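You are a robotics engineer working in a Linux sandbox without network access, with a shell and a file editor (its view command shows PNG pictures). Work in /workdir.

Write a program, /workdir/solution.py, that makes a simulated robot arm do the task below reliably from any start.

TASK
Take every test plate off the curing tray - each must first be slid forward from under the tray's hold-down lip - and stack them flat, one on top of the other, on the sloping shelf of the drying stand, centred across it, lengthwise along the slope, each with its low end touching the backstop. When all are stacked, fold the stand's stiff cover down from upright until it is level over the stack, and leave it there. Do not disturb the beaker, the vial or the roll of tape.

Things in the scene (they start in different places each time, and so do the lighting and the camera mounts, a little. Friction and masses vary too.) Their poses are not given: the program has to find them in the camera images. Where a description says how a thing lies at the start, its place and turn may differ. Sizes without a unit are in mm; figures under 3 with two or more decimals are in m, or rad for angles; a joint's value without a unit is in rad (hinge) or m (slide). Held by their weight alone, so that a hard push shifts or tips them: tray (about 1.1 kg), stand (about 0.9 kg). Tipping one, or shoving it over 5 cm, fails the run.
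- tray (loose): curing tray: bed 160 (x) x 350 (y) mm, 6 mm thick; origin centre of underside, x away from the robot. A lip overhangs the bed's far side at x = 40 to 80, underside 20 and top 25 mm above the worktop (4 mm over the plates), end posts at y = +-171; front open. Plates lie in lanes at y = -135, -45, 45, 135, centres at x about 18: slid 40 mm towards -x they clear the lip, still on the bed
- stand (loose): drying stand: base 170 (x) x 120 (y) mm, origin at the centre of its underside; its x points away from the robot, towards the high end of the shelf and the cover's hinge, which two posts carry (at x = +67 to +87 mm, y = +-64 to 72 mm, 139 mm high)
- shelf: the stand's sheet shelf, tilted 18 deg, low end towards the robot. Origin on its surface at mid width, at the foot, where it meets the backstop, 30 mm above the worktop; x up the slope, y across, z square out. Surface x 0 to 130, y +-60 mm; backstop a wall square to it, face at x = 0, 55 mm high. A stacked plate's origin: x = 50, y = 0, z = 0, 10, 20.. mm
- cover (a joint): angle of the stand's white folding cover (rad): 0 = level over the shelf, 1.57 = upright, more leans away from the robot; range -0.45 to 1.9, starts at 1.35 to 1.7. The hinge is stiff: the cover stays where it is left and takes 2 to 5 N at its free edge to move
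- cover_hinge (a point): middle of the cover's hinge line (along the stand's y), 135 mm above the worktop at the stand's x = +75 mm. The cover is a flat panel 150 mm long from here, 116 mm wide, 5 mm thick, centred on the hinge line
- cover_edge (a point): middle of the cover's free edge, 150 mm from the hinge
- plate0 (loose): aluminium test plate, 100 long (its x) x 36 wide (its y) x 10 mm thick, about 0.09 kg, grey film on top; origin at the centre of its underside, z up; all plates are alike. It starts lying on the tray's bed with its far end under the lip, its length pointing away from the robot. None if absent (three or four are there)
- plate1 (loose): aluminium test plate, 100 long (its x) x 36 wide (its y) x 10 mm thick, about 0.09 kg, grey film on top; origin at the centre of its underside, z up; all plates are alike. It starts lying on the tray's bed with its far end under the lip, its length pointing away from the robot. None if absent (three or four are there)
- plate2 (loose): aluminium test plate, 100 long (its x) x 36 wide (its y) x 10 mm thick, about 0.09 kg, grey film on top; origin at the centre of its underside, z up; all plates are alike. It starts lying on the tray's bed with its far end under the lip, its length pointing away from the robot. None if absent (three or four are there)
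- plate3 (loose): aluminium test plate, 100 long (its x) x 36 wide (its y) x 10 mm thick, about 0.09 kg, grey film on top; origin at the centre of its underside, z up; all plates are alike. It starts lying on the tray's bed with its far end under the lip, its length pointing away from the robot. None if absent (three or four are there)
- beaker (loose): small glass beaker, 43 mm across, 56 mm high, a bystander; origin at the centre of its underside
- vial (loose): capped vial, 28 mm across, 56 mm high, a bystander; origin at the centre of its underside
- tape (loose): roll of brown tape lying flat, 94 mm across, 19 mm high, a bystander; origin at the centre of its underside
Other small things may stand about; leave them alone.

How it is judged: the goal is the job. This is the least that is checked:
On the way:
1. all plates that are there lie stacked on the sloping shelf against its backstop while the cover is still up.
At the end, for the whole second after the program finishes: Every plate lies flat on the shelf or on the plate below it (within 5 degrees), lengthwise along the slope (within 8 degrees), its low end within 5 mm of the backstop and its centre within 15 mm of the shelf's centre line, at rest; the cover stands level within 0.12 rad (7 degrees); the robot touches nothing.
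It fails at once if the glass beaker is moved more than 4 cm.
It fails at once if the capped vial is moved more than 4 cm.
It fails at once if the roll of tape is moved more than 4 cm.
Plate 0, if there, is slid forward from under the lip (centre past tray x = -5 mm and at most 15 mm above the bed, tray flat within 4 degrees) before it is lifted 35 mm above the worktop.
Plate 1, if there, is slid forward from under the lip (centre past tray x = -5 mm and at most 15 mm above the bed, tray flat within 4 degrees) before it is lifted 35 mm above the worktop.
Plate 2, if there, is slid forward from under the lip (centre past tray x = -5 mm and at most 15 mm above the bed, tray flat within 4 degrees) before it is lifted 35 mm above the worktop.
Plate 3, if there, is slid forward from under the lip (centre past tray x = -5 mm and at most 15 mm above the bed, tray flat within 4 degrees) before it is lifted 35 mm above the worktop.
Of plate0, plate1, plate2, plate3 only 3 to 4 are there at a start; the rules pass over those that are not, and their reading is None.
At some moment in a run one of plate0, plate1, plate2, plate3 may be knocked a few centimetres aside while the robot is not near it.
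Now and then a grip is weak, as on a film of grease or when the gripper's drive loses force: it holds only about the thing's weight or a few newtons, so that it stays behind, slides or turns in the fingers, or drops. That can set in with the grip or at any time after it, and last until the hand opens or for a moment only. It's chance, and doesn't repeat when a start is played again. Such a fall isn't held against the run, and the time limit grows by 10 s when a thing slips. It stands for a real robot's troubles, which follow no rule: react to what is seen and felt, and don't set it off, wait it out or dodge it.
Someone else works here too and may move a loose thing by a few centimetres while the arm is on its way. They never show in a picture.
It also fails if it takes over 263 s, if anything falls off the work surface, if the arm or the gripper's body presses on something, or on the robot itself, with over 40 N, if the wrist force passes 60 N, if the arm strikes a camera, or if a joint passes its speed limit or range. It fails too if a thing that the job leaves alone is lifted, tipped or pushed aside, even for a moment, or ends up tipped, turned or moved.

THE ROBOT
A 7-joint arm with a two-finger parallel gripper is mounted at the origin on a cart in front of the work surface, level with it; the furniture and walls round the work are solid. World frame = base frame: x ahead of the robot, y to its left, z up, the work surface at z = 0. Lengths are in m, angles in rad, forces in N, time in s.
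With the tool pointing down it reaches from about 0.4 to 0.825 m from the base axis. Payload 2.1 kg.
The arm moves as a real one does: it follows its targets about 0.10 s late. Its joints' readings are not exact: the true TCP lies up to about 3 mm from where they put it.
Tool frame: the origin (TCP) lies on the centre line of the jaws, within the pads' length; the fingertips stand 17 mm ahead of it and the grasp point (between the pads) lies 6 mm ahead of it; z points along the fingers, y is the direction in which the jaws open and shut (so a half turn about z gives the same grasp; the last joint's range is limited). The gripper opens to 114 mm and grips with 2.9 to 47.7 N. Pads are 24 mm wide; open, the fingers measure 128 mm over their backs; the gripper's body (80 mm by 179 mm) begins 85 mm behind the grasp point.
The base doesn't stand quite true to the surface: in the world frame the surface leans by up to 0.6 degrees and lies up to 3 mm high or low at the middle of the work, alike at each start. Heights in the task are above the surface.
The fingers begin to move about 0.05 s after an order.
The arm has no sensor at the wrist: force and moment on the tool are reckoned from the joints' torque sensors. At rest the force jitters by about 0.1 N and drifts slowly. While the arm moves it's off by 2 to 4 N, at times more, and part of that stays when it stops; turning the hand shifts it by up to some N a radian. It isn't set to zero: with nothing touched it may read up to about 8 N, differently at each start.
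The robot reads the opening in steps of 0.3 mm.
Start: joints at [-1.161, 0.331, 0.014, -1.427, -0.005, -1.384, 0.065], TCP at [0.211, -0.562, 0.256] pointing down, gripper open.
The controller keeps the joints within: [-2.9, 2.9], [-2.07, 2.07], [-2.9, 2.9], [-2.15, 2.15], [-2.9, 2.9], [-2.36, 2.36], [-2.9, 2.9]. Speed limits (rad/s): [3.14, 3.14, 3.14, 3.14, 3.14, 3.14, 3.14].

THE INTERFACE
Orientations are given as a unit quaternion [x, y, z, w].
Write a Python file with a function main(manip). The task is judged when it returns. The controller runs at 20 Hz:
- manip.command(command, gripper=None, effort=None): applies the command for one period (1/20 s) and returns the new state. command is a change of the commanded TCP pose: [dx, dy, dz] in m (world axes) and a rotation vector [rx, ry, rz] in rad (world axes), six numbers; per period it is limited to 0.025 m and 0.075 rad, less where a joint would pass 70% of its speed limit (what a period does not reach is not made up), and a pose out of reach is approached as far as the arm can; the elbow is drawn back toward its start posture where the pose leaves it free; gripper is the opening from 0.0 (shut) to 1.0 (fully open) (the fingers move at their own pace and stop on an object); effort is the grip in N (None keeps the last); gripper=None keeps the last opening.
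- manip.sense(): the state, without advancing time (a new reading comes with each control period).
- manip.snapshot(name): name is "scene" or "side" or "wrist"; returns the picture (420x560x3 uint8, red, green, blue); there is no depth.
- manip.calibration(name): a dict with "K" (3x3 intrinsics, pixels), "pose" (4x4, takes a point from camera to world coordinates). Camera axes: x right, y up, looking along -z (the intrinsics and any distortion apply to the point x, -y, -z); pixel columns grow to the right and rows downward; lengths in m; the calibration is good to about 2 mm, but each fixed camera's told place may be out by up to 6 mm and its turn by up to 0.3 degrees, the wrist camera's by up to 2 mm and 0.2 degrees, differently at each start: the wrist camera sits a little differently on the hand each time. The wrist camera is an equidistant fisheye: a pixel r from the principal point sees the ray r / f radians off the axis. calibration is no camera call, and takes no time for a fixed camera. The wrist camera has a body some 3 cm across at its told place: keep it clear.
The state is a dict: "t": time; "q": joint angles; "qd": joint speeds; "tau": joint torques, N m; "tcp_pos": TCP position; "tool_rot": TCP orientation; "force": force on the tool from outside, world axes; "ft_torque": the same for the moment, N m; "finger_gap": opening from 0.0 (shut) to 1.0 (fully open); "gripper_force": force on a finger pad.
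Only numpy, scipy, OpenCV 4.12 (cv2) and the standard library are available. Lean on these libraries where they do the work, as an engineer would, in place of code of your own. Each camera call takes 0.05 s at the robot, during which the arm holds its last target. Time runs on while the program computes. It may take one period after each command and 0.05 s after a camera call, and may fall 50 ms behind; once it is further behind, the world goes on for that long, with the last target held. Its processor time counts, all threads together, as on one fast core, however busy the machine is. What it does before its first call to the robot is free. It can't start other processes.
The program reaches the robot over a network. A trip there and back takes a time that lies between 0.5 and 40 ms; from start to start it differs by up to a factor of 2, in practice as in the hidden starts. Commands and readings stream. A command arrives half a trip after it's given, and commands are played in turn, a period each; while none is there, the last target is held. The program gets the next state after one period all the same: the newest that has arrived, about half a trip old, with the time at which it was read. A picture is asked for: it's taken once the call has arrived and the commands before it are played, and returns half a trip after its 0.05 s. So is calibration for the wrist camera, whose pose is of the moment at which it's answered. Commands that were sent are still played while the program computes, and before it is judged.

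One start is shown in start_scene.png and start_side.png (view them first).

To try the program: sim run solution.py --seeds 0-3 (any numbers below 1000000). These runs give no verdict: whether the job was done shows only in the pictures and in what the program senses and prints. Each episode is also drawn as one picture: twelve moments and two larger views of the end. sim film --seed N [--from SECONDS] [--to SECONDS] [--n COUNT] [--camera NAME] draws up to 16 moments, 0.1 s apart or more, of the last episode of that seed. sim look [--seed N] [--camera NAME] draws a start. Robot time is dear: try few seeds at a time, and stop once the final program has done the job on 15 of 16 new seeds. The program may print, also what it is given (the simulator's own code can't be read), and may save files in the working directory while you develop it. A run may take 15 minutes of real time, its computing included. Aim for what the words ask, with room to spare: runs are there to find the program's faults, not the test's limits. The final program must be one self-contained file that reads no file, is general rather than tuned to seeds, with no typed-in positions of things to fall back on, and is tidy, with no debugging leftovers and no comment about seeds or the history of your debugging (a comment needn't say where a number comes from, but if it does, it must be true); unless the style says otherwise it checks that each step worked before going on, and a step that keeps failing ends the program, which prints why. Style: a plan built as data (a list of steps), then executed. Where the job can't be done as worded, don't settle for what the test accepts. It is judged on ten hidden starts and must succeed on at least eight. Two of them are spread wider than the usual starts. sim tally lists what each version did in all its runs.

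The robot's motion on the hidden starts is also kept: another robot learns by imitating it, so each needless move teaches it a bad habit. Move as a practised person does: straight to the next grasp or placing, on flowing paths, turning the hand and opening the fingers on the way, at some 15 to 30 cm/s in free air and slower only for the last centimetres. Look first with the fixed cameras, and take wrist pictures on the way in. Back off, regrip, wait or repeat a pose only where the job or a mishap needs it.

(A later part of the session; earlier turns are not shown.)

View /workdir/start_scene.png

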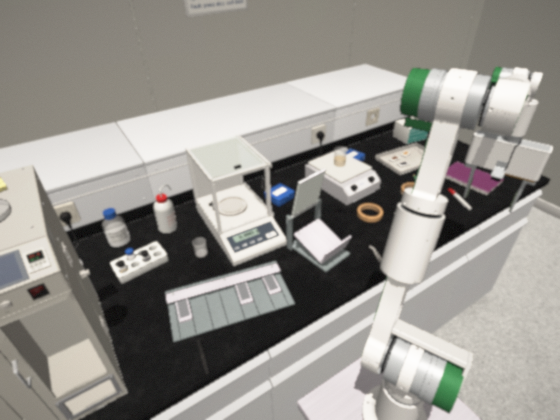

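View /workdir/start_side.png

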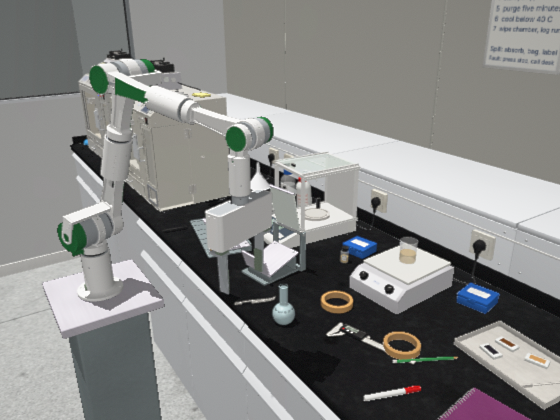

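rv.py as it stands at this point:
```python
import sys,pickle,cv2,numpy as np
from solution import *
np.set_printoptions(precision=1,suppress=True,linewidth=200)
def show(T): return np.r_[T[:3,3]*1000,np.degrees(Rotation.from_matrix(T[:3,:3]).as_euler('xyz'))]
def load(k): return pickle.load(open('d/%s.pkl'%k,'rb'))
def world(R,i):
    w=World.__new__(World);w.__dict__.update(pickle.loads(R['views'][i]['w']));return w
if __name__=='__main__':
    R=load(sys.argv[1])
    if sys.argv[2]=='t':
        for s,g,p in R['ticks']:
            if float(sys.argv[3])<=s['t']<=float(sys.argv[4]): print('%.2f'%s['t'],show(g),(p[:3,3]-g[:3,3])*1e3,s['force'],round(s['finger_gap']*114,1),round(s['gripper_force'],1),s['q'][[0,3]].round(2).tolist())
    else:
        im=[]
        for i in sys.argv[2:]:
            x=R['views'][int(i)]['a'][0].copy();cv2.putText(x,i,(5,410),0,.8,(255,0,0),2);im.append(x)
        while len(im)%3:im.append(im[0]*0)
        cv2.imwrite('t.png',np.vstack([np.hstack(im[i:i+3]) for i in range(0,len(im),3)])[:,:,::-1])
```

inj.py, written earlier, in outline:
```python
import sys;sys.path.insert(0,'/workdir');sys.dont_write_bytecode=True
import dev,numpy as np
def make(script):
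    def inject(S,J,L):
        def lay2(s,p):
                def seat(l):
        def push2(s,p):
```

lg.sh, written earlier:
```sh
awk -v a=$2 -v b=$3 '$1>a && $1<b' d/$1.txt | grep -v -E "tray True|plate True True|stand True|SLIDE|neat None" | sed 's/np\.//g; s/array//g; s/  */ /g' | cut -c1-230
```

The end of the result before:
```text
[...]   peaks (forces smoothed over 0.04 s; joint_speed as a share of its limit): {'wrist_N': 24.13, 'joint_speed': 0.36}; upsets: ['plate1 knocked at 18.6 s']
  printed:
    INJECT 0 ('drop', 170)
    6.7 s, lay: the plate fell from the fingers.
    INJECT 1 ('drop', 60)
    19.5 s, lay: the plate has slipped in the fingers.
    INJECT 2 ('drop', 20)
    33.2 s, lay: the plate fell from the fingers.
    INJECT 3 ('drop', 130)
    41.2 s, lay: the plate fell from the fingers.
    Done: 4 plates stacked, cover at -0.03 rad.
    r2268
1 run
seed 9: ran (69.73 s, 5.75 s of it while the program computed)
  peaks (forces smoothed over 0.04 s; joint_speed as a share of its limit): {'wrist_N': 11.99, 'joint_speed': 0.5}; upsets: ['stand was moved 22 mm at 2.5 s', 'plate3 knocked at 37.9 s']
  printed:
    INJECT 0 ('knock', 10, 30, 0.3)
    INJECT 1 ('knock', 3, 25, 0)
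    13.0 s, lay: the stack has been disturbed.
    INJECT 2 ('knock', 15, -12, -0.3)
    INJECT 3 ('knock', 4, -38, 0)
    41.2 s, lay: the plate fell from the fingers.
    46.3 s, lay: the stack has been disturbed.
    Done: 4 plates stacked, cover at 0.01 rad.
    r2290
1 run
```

```bash
cd /workdir; sh lg.sh r2268 19 44 | grep -v grasp; echo; sh lg.sh r2290 12 70| grep -v grasp; python3 rv.py r2290 $(awk '$2=="view"{v=$3} /seating|neat False/{print v}' d/r2290.txt | uniq | tail -15)
```

View /workdir/t.png

```text
19.52 view 13
19.52 ## 19.5 s, lay: the plate has slipped in the fingers.
19.52 LET_GO
20.37 SEARCH_FOR
20.43 view 14
20.43 seating (4, False_) [ 24.7 -24.9 37.2 4.4 33.3 7.9]
20.43 seating (4, False_) [ 24.7 -24.9 37.2 4.4 33.3 7.9]
20.43 recount True 1 0 True [([ 481.7, -211.7, 2.3, -0. , 0. , 10.3]), ([ 460.8, -125.8, 2.3, 0. , 0. , 10.9]), ([555.1, 203.3, 71.4, 1.9, 15.3, 2.9])] 615
20.43 REACH
21.78 view 15
21.78 seating (4, False_) [ 24.7 -24. 36.9 8.2 34.8 7.8]
21.78 plate True False [162.3 262. 75.8 5.9 16.8 -6.8] 11
22.73 GRIP
23.08 gripped [ 0.6 0. -4.4 0. -0.3 0. ]
23.08 LAY
24.19 view 16
24.19 held [ 0.1 1. -3.9 -0.1 -1.5 0.1] 11
24.19 seating (0, True_) [50.4 1. -0.4 0. -0.4 0.4]
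24.19 neat True 7
24.85 view 17
24.85 held [-0.2 0.9 -4.6 -0.2 -0.9 -0. ] 10
25.70 landed [53.2 -0.7 9.9 0. 0. 0.1] [-3.6 -0.1 7.3]
25.70 PUSH_HOME
26.52 view 18
26.52 seating (1, True_) [49.4 -3. 9.3 0.1 0.2 -0.2]
26.52 neat True 7
26.52 REACH
27.98 view 19
28.87 view 20
29.67 GRIP
30.02 gripped [ 5.1 0. -2.8 0. -0.1 0. ]
30.82 view 21
30.82 held [ 4.9 0.8 -4. 0. 0.1 -0.3] 8
30.82 ## INJECT 2 ('drop', 20)
30.82 LAY
32.28 view 22
32.28 held [ 5.1 0.8 -3.5 0. -0.1 -0.3] 6
32.28 seating (1, True_) [50.3 -2.6 9.3 0. -0.4 -0.2]
32.28 neat True 7
32.90 view 23
32.90 held [ 5. 0.7 -3.8 0.1 -0. -0.4] 5
33.20 ## 33.2 s, lay: the plate fell from the fingers.
33.20 LET_GO
34.05 SEARCH_FOR
34.12 view 24
34.12 tray False [437.1 -81.3 -2.6 0.1 -0. 9.4] 0
34.12 seating (2, True_) [49.3 -3.6 19.7 1.5 0.5 -0.1]
34.12 seating (2, True_) [49.3 -3.8 19.8 0. 0.3 -0.1]
34.12 seating (2, True_) [49.3 -3.8 19.8 0. 0.3 -0.1]
34.12 recount True 3 0 False [([ 479.9, -211.7, 3.1, 0.1, -0. , 10.4])] 662
34.12 REACH
36.38 view 25
37.24 view 26
37.99 GRIP
38.34 gripped [ 1.9 0. -2.1 0. -0.3 0. ]
39.11 view 27
39.11 held [ 2.5 0.9 -1.3 0. -0.5 0.2] 11
39.11 ## INJECT 3 ('drop', 130)
39.11 LAY
40.83 view 28
40.83 held [ 2.5 0.9 -1.1 0. -0.7 0.1] 7
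40.83 seating (2, True_) [50.1 -3.3 19.1 0. -0.4 -0. ]
40.83 neat True 3
41.17 ## 41.2 s, lay: the plate fell from the fingers.
41.17 LET_GO
42.02 SEARCH_FOR
42.09 view 29
42.09 seating (2, True_) [50. -3.6 19.1 -1.5 0.1 0.1]
42.09 seating (2, True_) [50. -3.4 19. -0. -0.1 0.1]
42.09 seating (2, True_) [50. -3.4 19. -0. -0.1 0.1]
42.09 recount True 3 0 False [([555.4, 125.6, -5.4, -0.1, 0. , -31.1])] 739
42.09 REACH
43.77 view 30
43.77 plate True False [150.9 186.3 0.4 -0. 0. -40.8] 11

12.73 view 9
12.73 held [ 0.7 -1.4 -4.7 0. -5.8 -0.2] 7
12.73 neat False 7
12.99 view 10
12.99 neat False 4
12.99 ## 13.0 s, lay: the stack has been disturbed.
12.99 LET_GO
15.79 SEARCH_FOR
15.86 view 11
15.86 recount False 1 0 True [([443.1, -29.7, 4.2, 0.2, 0.1, -13.7]), ([523.7, 139. , 4.7, 0.2, 0.1, -15.6]), ([545.5, 224.2, 4.9, 0.2, 0.1, -15.3])] 651
18.14 view 12
18.14 seating (0, False_) [51.7 30.1 -5.8 -2.2 2.1 18. ]
18.14 seating (0, False_) [51.7 30.1 -5.8 -2.2 2.1 18. ]
18.14 recount True 0 0 False [([442.2, -31.2, 6.7, -0. , 0. , -13.6]), ([522.7, 135.5, 6.7, -0. , 0. , -15.8]), ([545.3, 224.2, 6.7, -0. , 0. , -15.4]), ([ 448.6, -170.8, 40.8, -7.8, -15.1, 9.6])] 615
18.14 REACH
19.23 view 13
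19.23 seating (0, False_) [51.2 29.4 -6.8 -2.7 2.7 18. ]
19.23 plate True False [ 16.4 -271.2 39.1 -8.2 -14.5 23.4] 12
19.86 view 14
19.86 seating (0, False_) [52.1 29.5 -2.1 -0.8 1.1 17.3]
19.86 plate True False [ 16.1 -270.5 43.6 -5.6 -16.8 23.2] 16
20.68 GRIP
21.02 gripped [ 1.1 0. -4.5 0. -5.8 0. ]
21.02 LAY
22.04 view 15
22.04 held [ 0.8 -1.4 -4.6 0.1 -6. -0.4] 6
23.04 landed [52.1 -0.4 -0.9 0. -0. -0.1] [-4.8 2.4 9.8]
23.04 PUSH_HOME
23.76 view 16
23.76 seating (0, True_) [49.3 -1.3 -0.6 0.1 0.3 -0.1]
23.76 neat True 7
23.76 REACH
24.67 view 17
25.37 view 18
26.18 GRIP
26.52 gripped [ 1.2 0. -4.5 0. -5.8 0. ]
26.52 LAY
27.33 view 19
27.33 held [ 1.1 -1.4 -5.1 0.1 -5.8 -0.1] 10
27.33 seating (0, True_) [50.1 -0.4 -0.3 0.1 -0.1 -0.2]
27.33 neat True 7
27.84 view 20
27.84 held [ 0.8 -1.4 -5.7 0.1 -5.4 -0.3] 10
28.84 landed [52.3 0.1 8.5 0. -0. 0. ] [-3.4 0.5 8.4]
28.84 PUSH_HOME
29.60 view 21
29.60 seating (1, True_) [49.3 0.2 9.6 0.1 0.2 -0.1]
29.60 neat True 3
29.60 REACH
30.96 view 22
31.86 view 23
32.67 GRIP
33.02 gripped [ 2. 0. -4.2 0. -5.8 0. ]
33.73 view 24
33.73 held [ 1.7 -1.6 -4.5 0. -4.7 -0.2] 7
33.73 ## INJECT 2 ('knock', 15, -12, -0.3)
33.73 LAY
35.10 view 25
35.10 held [ 2.2 -1.4 -3.9 0. -5.6 -0.3] 11
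35.10 seating (1, True_) [50.1 1.1 9.9 0.1 0.1 -0.3]
35.10 neat True 8
35.82 view 26
35.82 held [ 2. -1.5 -4.2 0.1 -5.3 -0.4] 7
36.77 landed [ 67.1 -12.6 17.8 -0. -0. -17.3] [-1. 0.6 2.2]
37.02 REACH
38.73 view 27
38.73 stand False [ 452.8 -201.6 -0.4 0. 0.1 -9.1] 0
39.81 view 28
40.56 GRIP
40.91 gripped [ 2.6 0. -4.3 0. -5.8 0. ]
40.91 ## INJECT 3 ('knock', 4, -38, 0)
40.91 LAY
41.21 ## 41.2 s, lay: the plate fell from the fingers.
41.21 LET_GO
42.06 SEARCH_FOR
42.12 view 29
42.12 stand False [ 452.8 -201.6 -0.4 0. 0.1 -9.1] 0
42.12 recount True 3 0 False [([490.3, 262.5, 6.2, 0.1, -0.2, -14.8])] 643
42.12 REACH
43.23 view 30
43.98 GRIP
44.33 gripped [ 0.8 0. -4.7 0. -5.7 0. ]
44.33 LAY
46.03 view 31
46.03 held [-0.2 -1.4 -5.5 0. -5.3 -0.2] 7
46.03 neat False 8
46.34 view 32
46.34 neat False 8
46.34 ## 46.3 s, lay: the stack has been disturbed.
46.34 LET_GO
49.19 SEARCH_FOR
49.25 view 33
49.25 recount False 3 0 True [([444.9, -29.9, 4.4, 0.1, 0.1, -13.8])] 707
51.60 view 34
51.60 seating (2, False_) [ 52.4 -12.4 16.7 3.3 0.6 -19.5]
51.60 seating (2, False_) [ 52.5 -12.9 17.7 0.2 -0.2 -19.4]
51.60 recount True 2 0 True [([443.9, -31.2, 6.7, -0. , 0. , -13.6]), ([ 435.5, -212.2, 63. , 6.4, -17.2, -29.4])] 735
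51.60 REACH
53.25 view 35
53.25 seating (2, False_) [ 51.9 -12.4 17.4 2.3 0.9 -19.7]
53.25 plate True False [ 12.5 -314.1 62. 6.3 -16.7 -15.6] 16
54.01 GRIP
54.36 gripped [ 1. 0. -4.8 0. -5.7 0. ]
54.36 LAY
55.58 view 36
55.58 held [ 1.3 -1.3 -4.4 0.1 -5.9 -0.1] 8
55.58 seating (1, True_) [49.9 0.2 9.4 0. -0.3 0.1]
55.58 neat True 8
56.24 view 37
56.24 held [ 1.3 -1.3 -4.3 0.1 -6. -0.4] 7
57.14 landed [52.2 0.1 19.2 0. -0. -0. ] [-3.5 1.8 11.6]
57.14 PUSH_HOME
57.91 view 38
57.91 seating (2, True_) [49.4 0.5 19.6 0. 0.2 -0.1]
57.91 neat True 7
57.91 REACH
58.73 view 39
59.46 view 40
60.21 GRIP
60.56 gripped [ 1.4 0. -4.2 0. -5.8 0. ]
60.56 LAY
61.37 view 41
61.37 held [ 1.4 -1.3 -4.6 0. -6. -0. ] 10
61.37 seating (2, True_) [50. 1.3 19.7 0. -0.1 -0.1]
61.37 neat True 4
61.88 view 42
61.88 held [ 1.1 -1.5 -5.6 0.1 -5.3 -0.2] 8
62.77 landed [52. -0.6 28.2 -0. 0. -0.1] [-3.1 1.9 6.1]
62.77 PUSH_HOME
63.48 view 43
63.48 seating (3, True_) [49.2 -1.1 29.8 0.1 0.9 -0.3]
63.48 neat True 7
63.48 FOLD
64.54 view 44
64.54 cover True 1.509 11
64.54 seating (3, True_) [49.3 -1.3 28.4 0. -0.1 0. ]
64.54 neat True 4
67.39 WITHDRAW
68.30 view 45
68.30 cover True 0.007 24
68.30 ## Done: 4 plates stacked, cover at 0.01 rad.
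```

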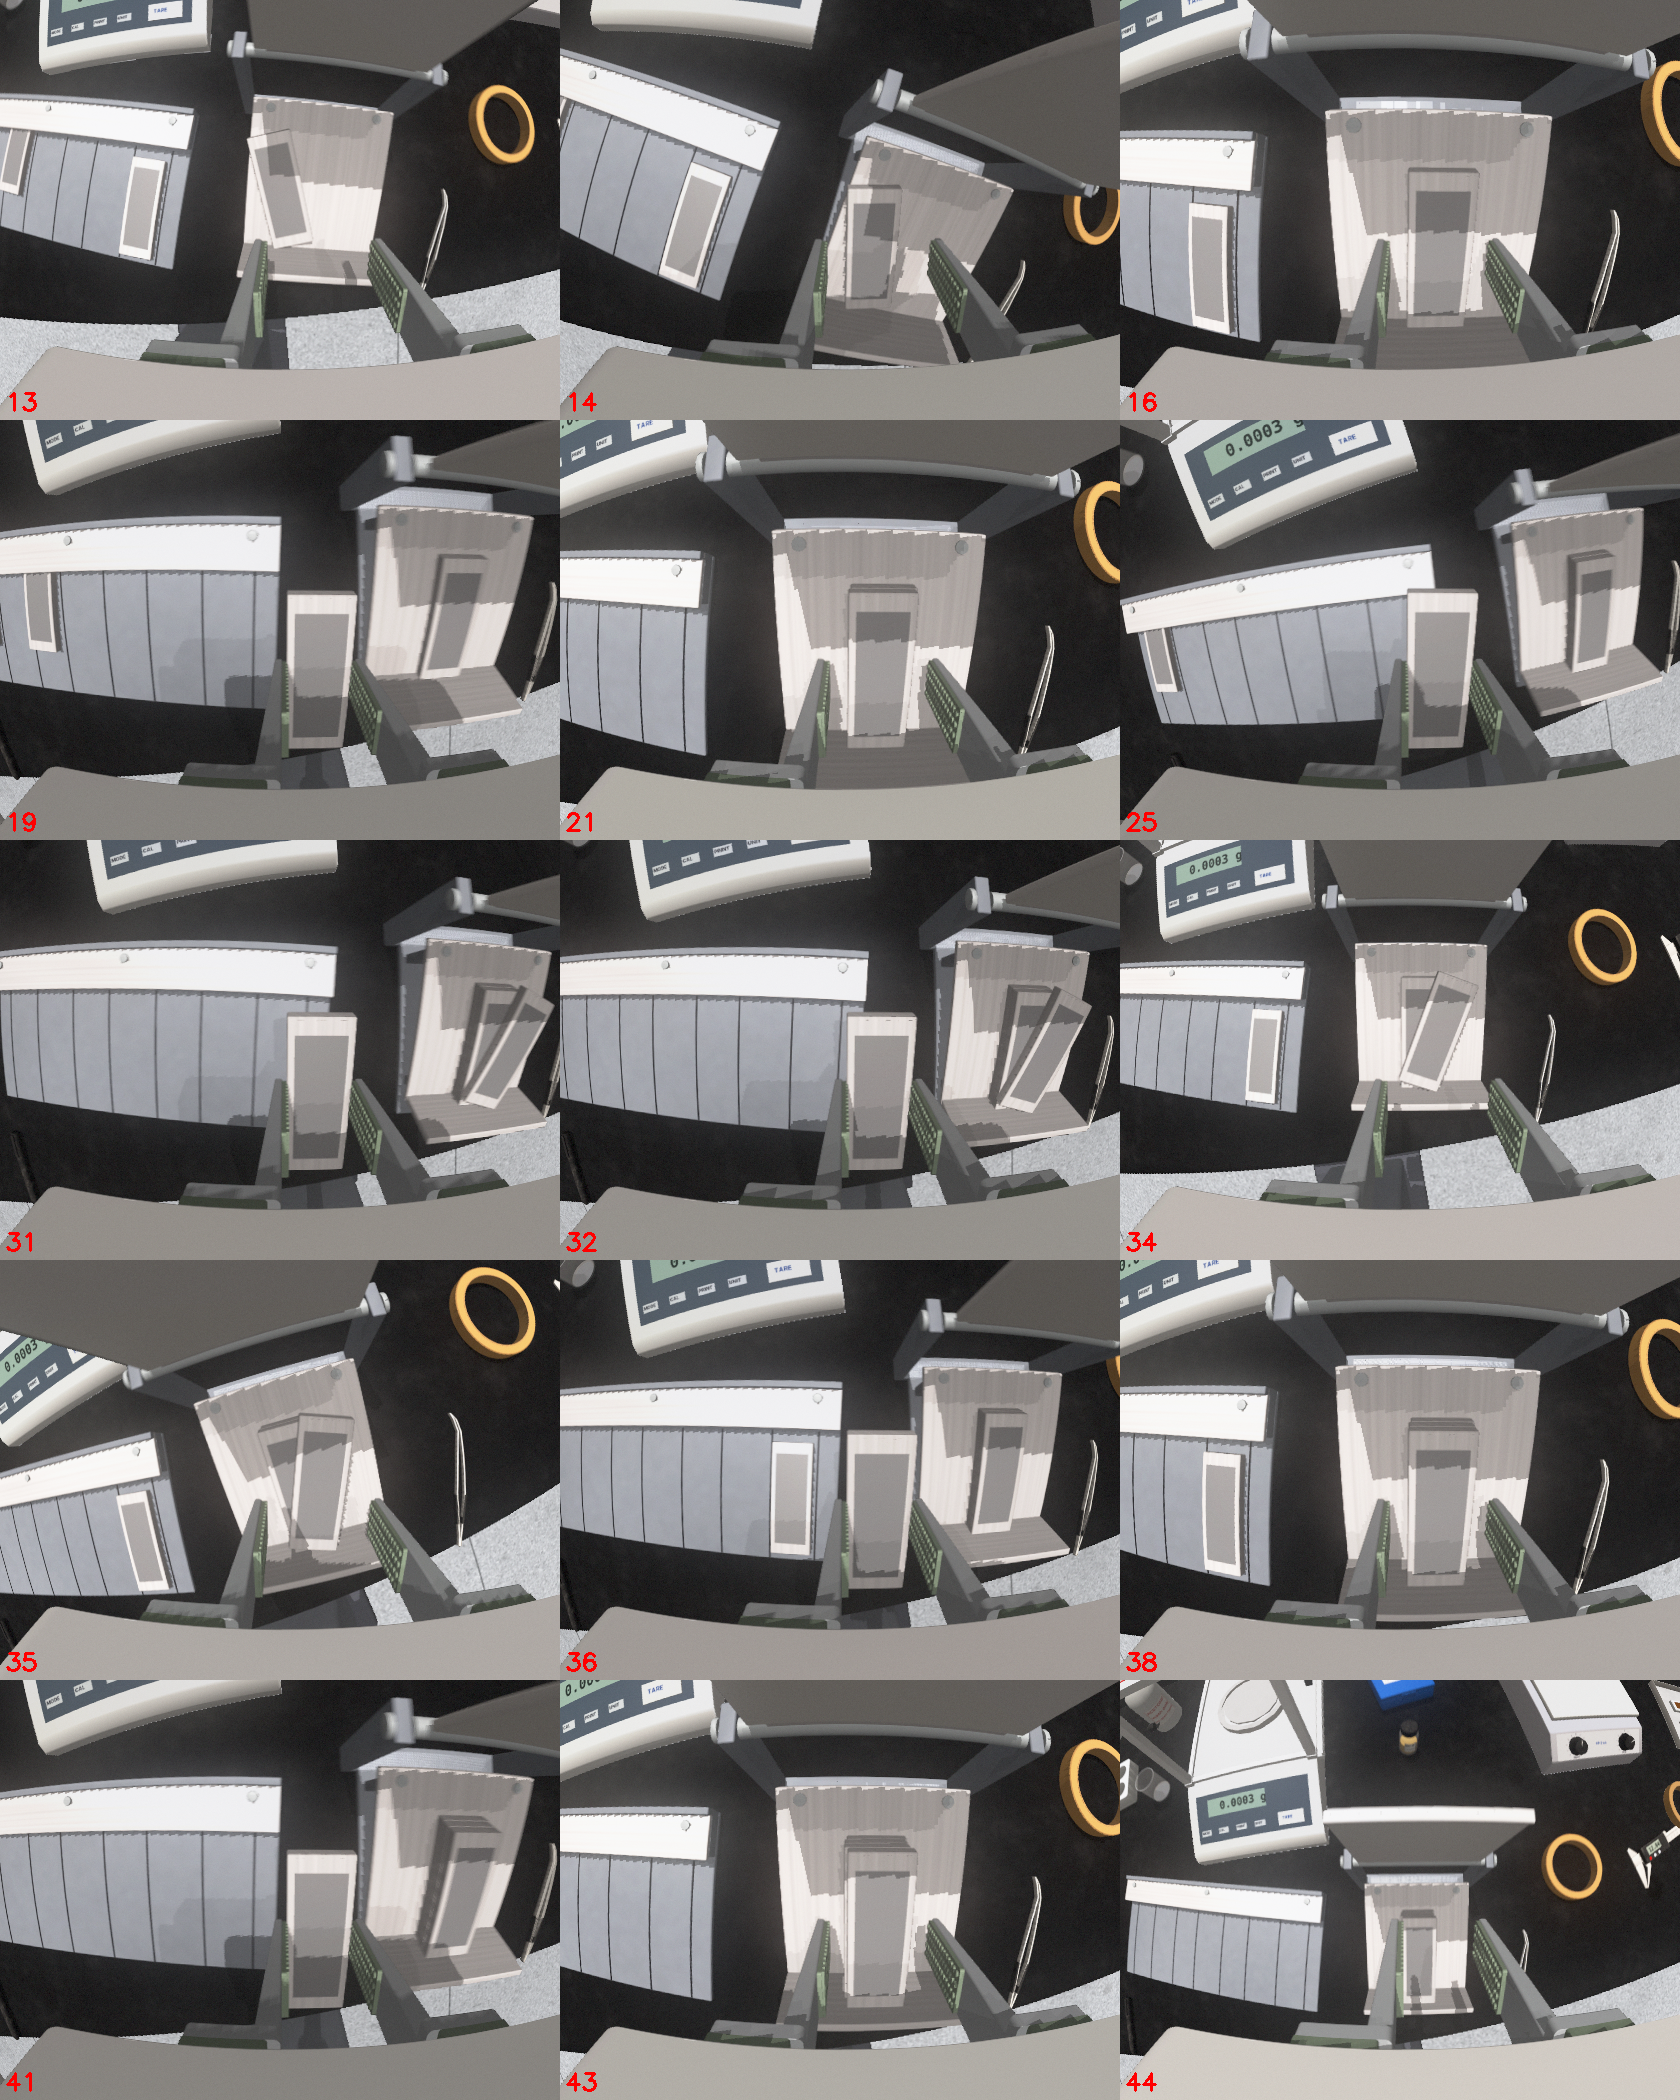

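```bash
cd /workdir; cat > v12.py <<'E'
from rv import *
for k in 'r1605 r1606 r1609 r1608 r1751 r1753 r1754 r1752 r1794 r1802 r1818 r2042 r2268 r2290'.split():
    R=load(k);o=[];zs=[]
    for i,x in enumerate(R['views'][1:],1):
        w=world(R,i);v=View(*x['a'])
        if not w.loose or i>14 or not w.see_tray(v): continue
        for p in w.loose:
            f=plates_near(v,steadied(p.pose,w.tray@frame(z=BED)),(.012,.008),.14,FLAT,w.fixtures())
            if not f or f[0].support<.8: continue
            e=v.visible(PLATE,f[0].pose,w.fixtures());uv,n=v.normals(f[0].pose,e);of,c=v.steps(uv,n,1.5,True,np.zeros(len(e)))
            m=lambda l:np.mean([np.median(of[e.line==j]) for j in l])
            o.append((m((0,1)),m((4,5)),m((2,6)) if (e.line==2).any() and (e.line==6).any() else np.nan))
    print(k,len(o),np.nanmedian(o,0).round(2).tolist())
R=load('r2268');F=np.array([s['force'] for s,_,_ in R['ticks']]);n=np.linalg.norm(F-np.median(F,0),axis=1)
print([(round(R['ticks'][i][0]['t'],2),round(n[i])) for i in np.argsort(-n)[:5]])
E
python3 v12.py; sh lg.sh r2268 43 50
mk(){ printf "import sys;sys.path.insert(0,'/workdir')\nimport inj\nmain=inj.make($2)\n" > $1.py; }
mk iC "{1:('knock',3,38,0),3:('knock',3,-24,0.1)}"; sim run iC.py --seeds 12 | grep -v drawn
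```

```text
r1605 12 [-0.0, 0.16, 0.24]
r1606 11 [-0.11, 0.05, 0.12]
r1609 11 [0.01, 0.12, 0.2]
r1608 19 [0.05, 0.08, 0.27]
r1751 11 [0.01, 0.06, 0.17]
r1753 11 [-0.0, 0.12, 0.21]
r1754 27 [-0.05, 0.24, 0.25]
r1752 20 [-0.03, 0.08, 0.13]
r1794 25 [-0.09, 0.08, 0.25]
r1802 18 [-0.03, 0.12, 0.12]
r1818 16 [-0.01, 0.11, 0.16]
r2042 27 [-0.27, -0.1, 0.18]
r2268 18 [-0.04, 0.07, 0.14]
r2290 30 [-0.05, 0.07, 0.2]
[(33.25, 35), (33.2, 22), (9.97, 18), (9.92, 16), (10.02, 15)]
43.77 view 30
43.77 plate True False [150.9 186.3 0.4 -0. 0. -40.8] 11
43.77 grasp [0. 0. 3.5 0. 0. 0. ] (0.058, False_, 0) 4
44.77 GRIP
45.12 gripped [ 3.1 0. -4.1 0. -0.2 0. ]
45.12 LAY
46.39 view 31
46.39 held [ 3.5 0.7 -1.5 0.1 0. -0.2] 11
46.39 seating (2, True_) [50.1 -3.2 18.3 -0.1 -0.1 -0. ]
46.39 neat True 8
47.22 view 32
47.22 held [ 3.3 0.6 -1.9 0.1 0.5 -0.4] 11
48.17 landed [52.2 0.3 28. 0. -0.1 0.1] [-0.5 -0.5 2.9]
48.17 PUSH_HOME
48.93 view 33
48.93 seating (3, True_) [49.6 0.4 29.7 0. -0.1 0.1]
48.93 neat True 7
48.93 FOLD
49.99 view 34
49.99 cover True 1.398 12
49.99 seating (3, True_) [49.9 0.4 29. 0. -0.2 0.5]
49.99 neat True 3
seed 12: ran (67.9 s, 5.42 s of it while the program computed)
  peaks (forces smoothed over 0.04 s; joint_speed as a share of its limit): {'wrist_N': 16.49, 'joint_speed': 0.7}; upsets: ['plate1 knocked at 14.6 s']
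  printed:
    INJECT 1 ('knock', 3, 38, 0)
    23.4 s, lay: the stack has been disturbed.
    35.2 s, search_for: the hand met something on its way.
    38.0 s, reach: there is no room for a finger beside the plate.
    INJECT 3 ('knock', 3, -24, 0.1)
    Done: 4 plates stacked, cover at 0.01 rad.
    r2388
1 run
```

```bash
cd /workdir; sh lg.sh r2388 23 70 | grep -v -E "held|neat True"; python3 rv.py r2388 t 34.5 35.4 | cut -c1-140;  python3 rv.py r2388 $(awk '$2=="view" && $1>23 && $1<52{print $3}' d/r2388.txt | head -15); python3 rv.py r2268 t 32.9 33.5| cut -c1-140; python3 rv.py r2268 t 9.7 10.1| cut -c1-140
```

View /workdir/t.png

```text
23.07 view 15
23.07 seating (1, False_) [53.7 -2.5 5.1 -0.7 -0.5 0.5]
23.07 neat False 8
23.38 view 16
23.38 seating (0, False_) [53.3 -1. 4.1 -0.6 -0.6 0.6]
23.38 neat False 4
23.38 ## 23.4 s, lay: the stack has been disturbed.
23.38 LET_GO
26.98 SEARCH_FOR
27.03 view 17
27.03 stand False [588.5 265.3 3.7 0.4 0.2 -13.7] 0
27.03 recount False 2 0 True [([ 522. , -213.3, 5.8, 0.1, -0.2, 20.1]), ([425.1, -56.4, 5.9, 0.1, -0.2, 18.8])] 587
29.82 view 18
29.82 seating (0, False_) [48.6 1.9 -5.9 4. 2.9 0.5]
29.82 seating (0, False_) [48.6 1.9 -5.9 4. 2.9 0.5]
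29.82 recount False 2 0 True [([ 521.5, -216.8, 3.6, -0. , 0. , 20.1]), ([424.5, -60. , 3.4, -0. , -0. , 18.8])] 675
32.40 view 19
32.40 seating (0, True_) [50.6 1.4 -1.7 -0.4 -0.7 0.1]
32.40 seating (0, True_) [50.6 0.8 -1. -0.1 -0.2 0.5]
32.40 seating (0, True_) [50.6 0.8 -1. -0.1 -0.2 0.5]
32.40 recount False 2 0 True [([ 520.3, -211.2, 7.1, 0.1, 0. , 20.1]), ([424.3, -55.9, 7.4, 0.1, 0. , 18.8])] 679
35.16 ## 35.2 s, search_for: the hand met something on its way.
35.16 LET_GO
35.51 SEARCH_FOR
35.58 view 20
35.58 seating (0, False_) [49.6 38.6 -3. 2.4 0.8 -0.4]
35.58 seating (0, True_) [49.8 0.9 -2.8 1.1 0.1 0.4]
35.58 seating (0, False_) [49.9 38.5 -1.8 0.2 -0. -0.3]
35.58 seating (0, True_) [50.1 1.1 -1.7 0.2 -0.3 0.6]
35.58 seating (0, True_) [50.1 1.1 -1.7 0.2 -0.3 0.6]
35.58 recount True 1 0 False [([ 521.9, -214.3, 7.4, 0. , 0. , 20.3]), ([425.4, -59.2, 7.3, 0. , 0. , 19. ]), ([586. , 305.1, 45.8, 0.2, -18.1, -13.9])] 655
35.58 REACH
35.58 grasp [ 0. -0. 5.5 0. 0. 0. ] (0.058, True_, float64(136.9187925692859)) 11
36.67 view 21
36.67 seating (0, False_) [49.7 38.6 -2.8 1.5 1.8 -0.7]
36.67 plate True False [244.2 337.3 44.6 0.3 -17.9 -32.8] 15
36.67 grasp [0. 0. 5.5 0. 0. 0. ] (0.058, True_, float64(128.63463922620815)) 11
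37.25 view 22
37.25 seating (0, False_) [48.8 38.8 -3.1 3.6 2.5 -0.3]
37.25 plate True False [243.6 337.4 44.8 0.3 -17.4 -32.7] 15
37.25 grasp [0. 0. 5.5 0. 0. 0. ] (0.058, True_, float64(130.42633824023443)) 7
38.01 ## 38.0 s, reach: there is no room for a finger beside the plate.
38.01 MAKE_ROOM
41.01 LET_GO
41.41 SEARCH_FOR
41.48 view 23
41.48 tray False [464.4 -93. 1.4 -0. 0. 18.9] 0
41.48 seating (0, False_) [50.1 52.3 -0.5 1.1 -0.6 0. ]
41.48 plate True False [251.3 349.1 45.6 0.3 -18.2 -32.7] 67
41.48 seating (0, False_) [50.1 52.4 -0.3 1.6 -0.7 0. ]
41.48 seating (0, True_) [49.8 0.4 -2.5 -0.9 0.6 0.6]
41.48 seating (0, False_) [50. 52.1 -0.7 0. -0.2 0. ]
41.48 seating (0, True_) [50.1 1. -1.1 0.1 -0.1 0.7]
41.48 seating (0, True_) [50.1 1. -1.1 0.1 -0.1 0.7]
41.48 recount True 1 0 False [([ 521.9, -214.3, 7.4, 0. , 0. , 20.3]), ([425.4, -59.2, 7.3, 0. , 0. , 19. ]), ([589.1, 318.6, 46.9, 0.3, -18.2, -13.8])] 707
41.48 REACH
41.48 grasp [ 0. -0. 3.5 0. 0. 0. ] (0.042, False_, 16) 11
42.88 view 24
42.88 seating (0, False_) [49.1 51.5 -1.7 -2.3 0.5 0.2]
42.88 plate True False [250.8 349.3 46.1 0.2 -18. -32.6] 11
42.88 grasp [0. 0. 3.5 0. 0. 0. ] (0.042, False_, 16) 7
43.68 GRIP
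43.88 gripped [ 0.8 0. -3.6 0. -0. 0. ]
43.88 LAY
44.79 view 25
45.89 landed [51.2 2.5 8.7 0.1 -0. 0.2] [-1. -0.4 5.1]
45.89 PUSH_HOME
46.55 view 26
46.55 seating (1, True_) [49.1 3.8 9.6 0.1 0.8 0.2]
46.55 REACH
46.55 grasp [0. 0. 3.5 0. 0. 0. ] (0.058, False_, 0) 3
48.06 view 27
48.06 grasp [-0. 0. 3.5 0. 0. 0. ] (0.058, False_, 0) 0
48.95 view 28
48.95 grasp [0. 0. 3.5 0. 0. 0. ] (0.058, False_, 0) 3
49.76 GRIP
50.11 gripped [ 0.6 0. -3.2 0. -0.1 0. ]
50.11 LAY
51.47 view 29
51.47 seating (1, True_) [49.6 4.1 8.7 -0. -0.5 0.1]
52.13 view 30
52.98 landed [52.7 0.3 18.8 0.1 -0.1 0.1] [-0.4 -2.4 4.3]
52.98 PUSH_HOME
53.75 view 31
53.75 seating (2, True_) [49.2 -0.7 18.9 0. 0.1 -0.1]
53.75 REACH
53.75 grasp [0. 0. 3.5 0. 0. 0. ] (0.058, False_, 0) 4
55.62 view 32
55.62 grasp [0. 0. 3.5 0. 0. 0. ] (0.058, False_, 0) 0
56.50 view 33
56.50 grasp [0. 0. 3.5 0. 0. 0. ] (0.058, False_, 0) 4
57.20 GRIP
57.55 gripped [ 1.6 0. -2.1 0. -0.2 0. ]
58.27 view 34
58.27 ## INJECT 3 ('knock', 3, -24, 0.1)
58.27 LAY
60.03 view 35
60.03 seating (2, True_) [50.1 -0.6 19.4 -0. -0.3 -0.1]
60.74 view 36
60.74 seating (2, True_) [49.2 0.1 17.4 -0.1 0.3 0.1]
61.64 landed [ 54.1 -23.5 27.7 0. -0. 6.3] [ 0.8 -0.9 1.3]
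61.89 FOLD
62.95 view 37
62.95 cover True 1.368 12
62.95 seating (3, True_) [51.8 -0.5 25.4 0.1 -2.1 -0.3]
65.60 WITHDRAW
66.51 view 38
66.51 cover True 0.01 24
66.51 ## Done: 4 plates stacked, cover at 0.01 rad.
34.51 [485.3 257.  173.3   0.3 -17.9 -13.8] [ -5.4 -14.   -0.6] [ 2.  -0.6  0.3] 58.0 0.0 [1.28, -1.82]
34.56 [490.1 269.6 173.4   0.3 -17.9 -13.8] [ -5.5 -14.1  -0.7] [ 3.6  1.1 -2.8] 58.0 0.0 [1.27, -1.79]
34.61 [494.9 282.2 173.6   0.3 -17.9 -13.8] [ -5.6 -14.1  -0.9] [ 2.4 -1.3 -0.4] 58.0 0.0 [1.26, -1.77]
34.66 [499.7 294.8 173.7   0.3 -17.9 -13.8] [ -5.7 -14.2  -1. ] [-0.1 -0.6  0.1] 58.0 0.0 [1.25, -1.74]
34.71 [504.5 307.4 173.8   0.3 -17.9 -13.8] [ -5.8 -14.2  -1.2] [3.1 0.  0.5] 58.0 0.0 [1.23, -1.72]
34.76 [509.3 320.  174.    0.4 -17.9 -13.8] [ -5.9 -14.2  -1.3] [ 2.7 -0.1 -0.1] 58.0 0.0 [1.22, -1.69]
34.81 [514.  332.7 174.1   0.4 -17.9 -13.8] [ -6.  -14.2  -1.5] [ 0.6 -0.3  0.7] 58.0 0.0 [1.21, -1.66]
34.86 [518.8 345.3 174.2   0.4 -17.8 -13.8] [ -6.1 -14.2  -1.6] [ 1.6  0.7 -1.4] 58.0 0.0 [1.2, -1.63]
34.91 [523.6 357.9 174.4   0.4 -17.8 -13.8] [ -6.2 -14.2  -1.8] [1.5 0.  0.7] 58.0 0.0 [1.19, -1.6]
34.96 [528.3 370.2 174.5   0.4 -17.8 -13.8] [ -6.2 -13.8  -1.9] [ 3.2  0.2 -0. ] 58.0 0.0 [1.18, -1.57]
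35.01 [532.5 381.3 174.6   0.4 -17.8 -13.8] [ -5.8 -12.3  -2. ] [ 0.7  0.6 -2.2] 58.0 0.0 [1.17, -1.54]
35.06 [535.8 389.9 174.7   0.4 -17.8 -13.8] [-4.7 -8.8 -2.2] [ 1.8  0.4 -1. ] 58.0 0.0 [1.16, -1.52]
35.11 [537.9 395.6 174.8   0.4 -17.8 -13.8] [ -1.7 -15.4  -2.5] [ -4.7 -16.4  -0.7] 58.0 0.0 [1.15, -1.49]
35.16 [536.3 380.9 172.4  -1.  -17.6 -13.2] [ 9.3 -2.2  1.3] [  3.6 -18.8  -0.1] 58.0 0.0 [1.14, -1.48]
35.21 [536.3 380.9 172.4  -1.  -17.6 -13.2] [10.5 -2.3  1.4] [  4.  -10.1  -1.2] 58.0 0.0 [1.13, -1.47]
35.26 [536.3 380.9 172.4  -1.  -17.6 -13.2] [10.9 -2.6  1.7] [ 3.2 -9.3  2.2] 58.0 0.0 [1.13, -1.47]
35.31 [536.3 380.9 172.4  -1.  -17.6 -13.2] [10.  -2.5  1.3] [ 2.5 -7.  -3.1] 58.0 0.0 [1.12, -1.47]
35.36 [536.3 380.9 172.4  -1.  -17.6 -13.2] [10.1 -2.7  1.4] [ 0.3 -6.4 -1.9] 58.0 0.0 [1.12, -1.47]
32.95 [570.6 223.2 105.5  -0.  -17.8  -3.5] [-6.1 -6.2  3.9] [1.3 0.5 1.9] 35.9 30.0 [0.61, -1.85]
33.00 [572.8 224.6 100.8  -0.  -17.8  -3.5] [-5.7 -5.9  7.5] [ 1.3 -1.3  2.9] 37.6 0.0 [0.61, -1.85]
33.05 [574.5 224.9  95.3  -0.  -17.8  -3.5] [-4.1 -3.2 10.3] [1.4 0.6 2.8] 39.3 0.0 [0.61, -1.84]
33.10 [576.1 224.8  89.5  -0.  -17.8  -3.5] [-3.6 -0.8 11.4] [2.3 0.6 3. ] 37.6 0.0 [0.61, -1.84]
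33.15 [577.5 224.7  83.8  -0.1 -17.8  -3.5] [-3.1 -0.1 11.5] [0.4 0.7 2.6] 32.4 0.0 [0.61, -1.84]
33.20 [578.9 224.6  78.7  -0.1 -17.8  -3.5] [-2.1 -0.2 12.1] [-7.7 -0.5 21.9] 26.4 10.4 [0.61, -1.84]
33.25 [578.9 224.6  78.7  -0.1 -17.8  -3.5] [ 3.1  0.5 12. ] [-12.2  -0.4  34.3] 20.4 30.3 [0.61, -1.84]
33.30 [578.9 224.6  78.7  -0.1 -17.8  -3.5] [5.1 3.9 6.8] [3.1 3.9 1.5] 13.2 0.0 [0.61, -1.84]
33.35 [578.9 224.6  78.7  -0.1 -17.8  -3.5] [1.4 0.5 2. ] [0.7 2.  2.6] 6.3 0.0 [0.61, -1.84]
33.40 [578.9 224.6  78.7  -0.1 -17.8  -3.5] [2.2 0.3 1.3] [0.8 2.1 2.8] 2.3 0.0 [0.61, -1.84]
33.45 [578.9 224.6  78.7  -0.1 -17.8  -3.5] [2.  0.4 0.8] [1.3 1.2 2.8] 0.9 0.0 [0.61, -1.84]
33.50 [578.9 224.6  78.7  -0.1 -17.8  -3.5] [1.7 0.4 0.4] [1.2 1.4 2.6] 0.6 0.0 [0.61, -1.84]
9.72 [425.5 124.6   7.5  -0.   -0.   11.8] [2.2 1.2 3.7] [1.7 1.  5.5] 58.0 0.0 [0.6, -2.05]
9.77 [425.5 124.6   5.4  -0.   -0.   11.8] [1.8 0.8 3.4] [2.2 1.  4.6] 58.0 0.0 [0.6, -2.05]
9.82 [425.5 124.6   3.8  -0.   -0.   11.8] [1.4 0.4 2.9] [1.1 1.  3.5] 58.0 0.0 [0.6, -2.05]
9.87 [425.5 124.6   2.6  -0.   -0.   11.8] [0.9 0.2 2.2] [0.8 1.2 3.9] 58.0 0.0 [0.6, -2.06]
9.92 [425.5 124.6   1.9  -0.   -0.   11.8] [0.9 0.1 2.3] [ 0.1  3.1 18.1] 58.0 7.3 [0.6, -2.06]
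9.97 [426.4 124.7   4.2  -0.   -0.1  11.7] [-0. -0. -0.] [ 0.8  3.4 20.1] 58.0 7.7 [0.6, -2.05]
10.02 [426.4 124.7   4.7  -0.   -0.1  11.7] [-0.  -0.  -0.6] [ 0.3  2.8 16.7] 58.0 6.1 [0.6, -2.05]
10.07 [426.4 124.7   5.9  -0.   -0.1  11.7] [-0.   0.  -1.7] [ 0.5  2.6 14.7] 58.0 5.1 [0.6, -2.05]
```

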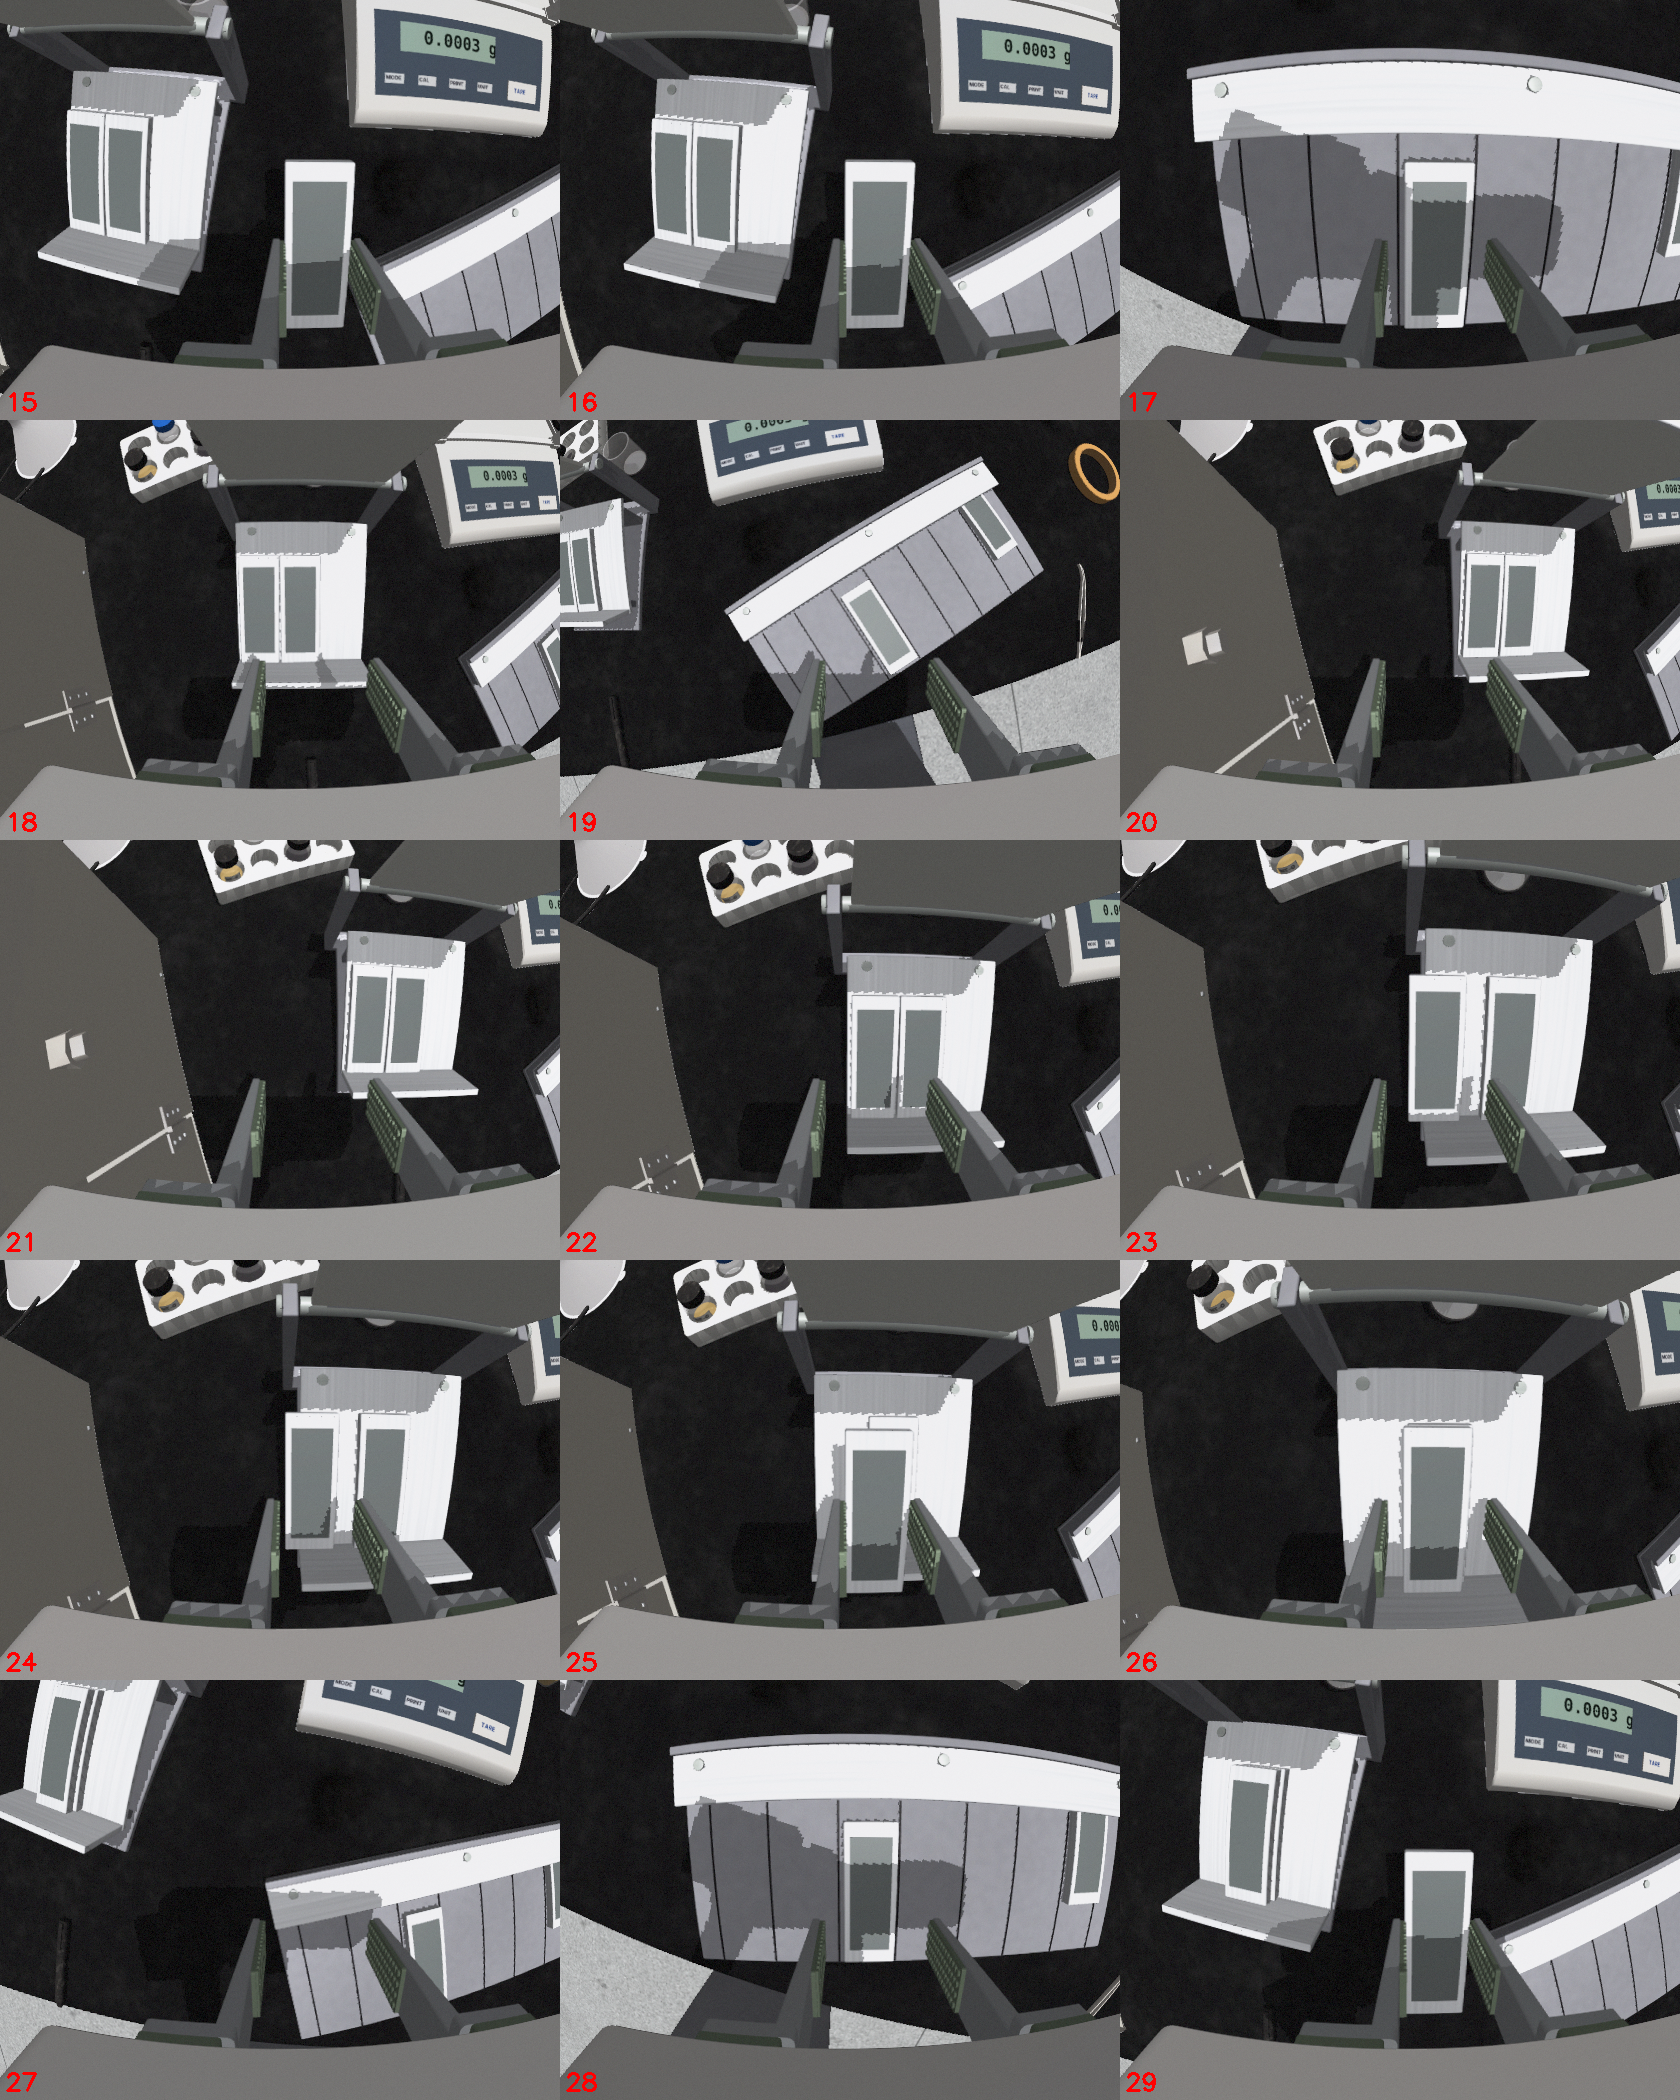

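```bash
cd /workdir; cat > v13.py <<'E'
from rv import *
import collections
for sl in ((0.01,0.01,0.02,0.003,0.003,0.1),):
  res=collections.defaultdict(list)
  for k in 'r1605 r1606 r1609 r1608 r1751 r1753 r1754 r1752 r1794 r1802 r1818'.split():
    R=load(k)
    for i,x in enumerate(R['views'][1:-1],1):
        w=world(R,i);w.missing=0
        if not w.stacked: continue
        v=View(*x['a']);c=w.carried(x['hand']);loc=apply(inv(w.shelf),x['hand'][:3,3])
        if abs(loc[1])>.2 or not w.see_stand(v,c): continue
        o=w.stand_solids()+c
        kind='side' if abs(loc[1])>.06 else 'high' if loc[2]>.1 else 'close'
        for d in(0,1):
            p=w.shelf@seat(w.stacked-1+d)
            if not in_sight(v,p,o): continue
            f=plates_near(v,p,(.008,.012),.14,sl,o)
            if f:
                f=[refine(v,PLATE,f[0].pose,sl,o)]
                res[kind,d].append((inv(w.shelf@seat(w.stacked-1))@f[0].pose)[[0,2],3]*1e3)
            elif d==0: print('miss',k,i,kind)
  for key,r in sorted(res.items()): r=np.array(r);print(key,len(r),'x',r[:,0].min().round(1),r[:,0].max().round(1),'z',r[:,1].min().round(1),r[:,1].mean().round(1),r[:,1].max().round(1))
E
python3 v13.py
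```

```text
('close', 0) 38 x -0.8 -0.1 z -1.4 -0.2 0.8
('close', 1) 32 x -0.8 -0.1 z -1.4 -0.2 0.8
('high', 0) 11 x -1.8 0.0 z -6.3 -2.8 -0.2
('high', 1) 11 x -1.8 0.0 z -6.1 -2.8 -0.2
('side', 0) 34 x -0.5 1.1 z -2.2 -0.9 0.6
('side', 1) 33 x -0.4 1.9 z -2.2 -0.8 1.4
```

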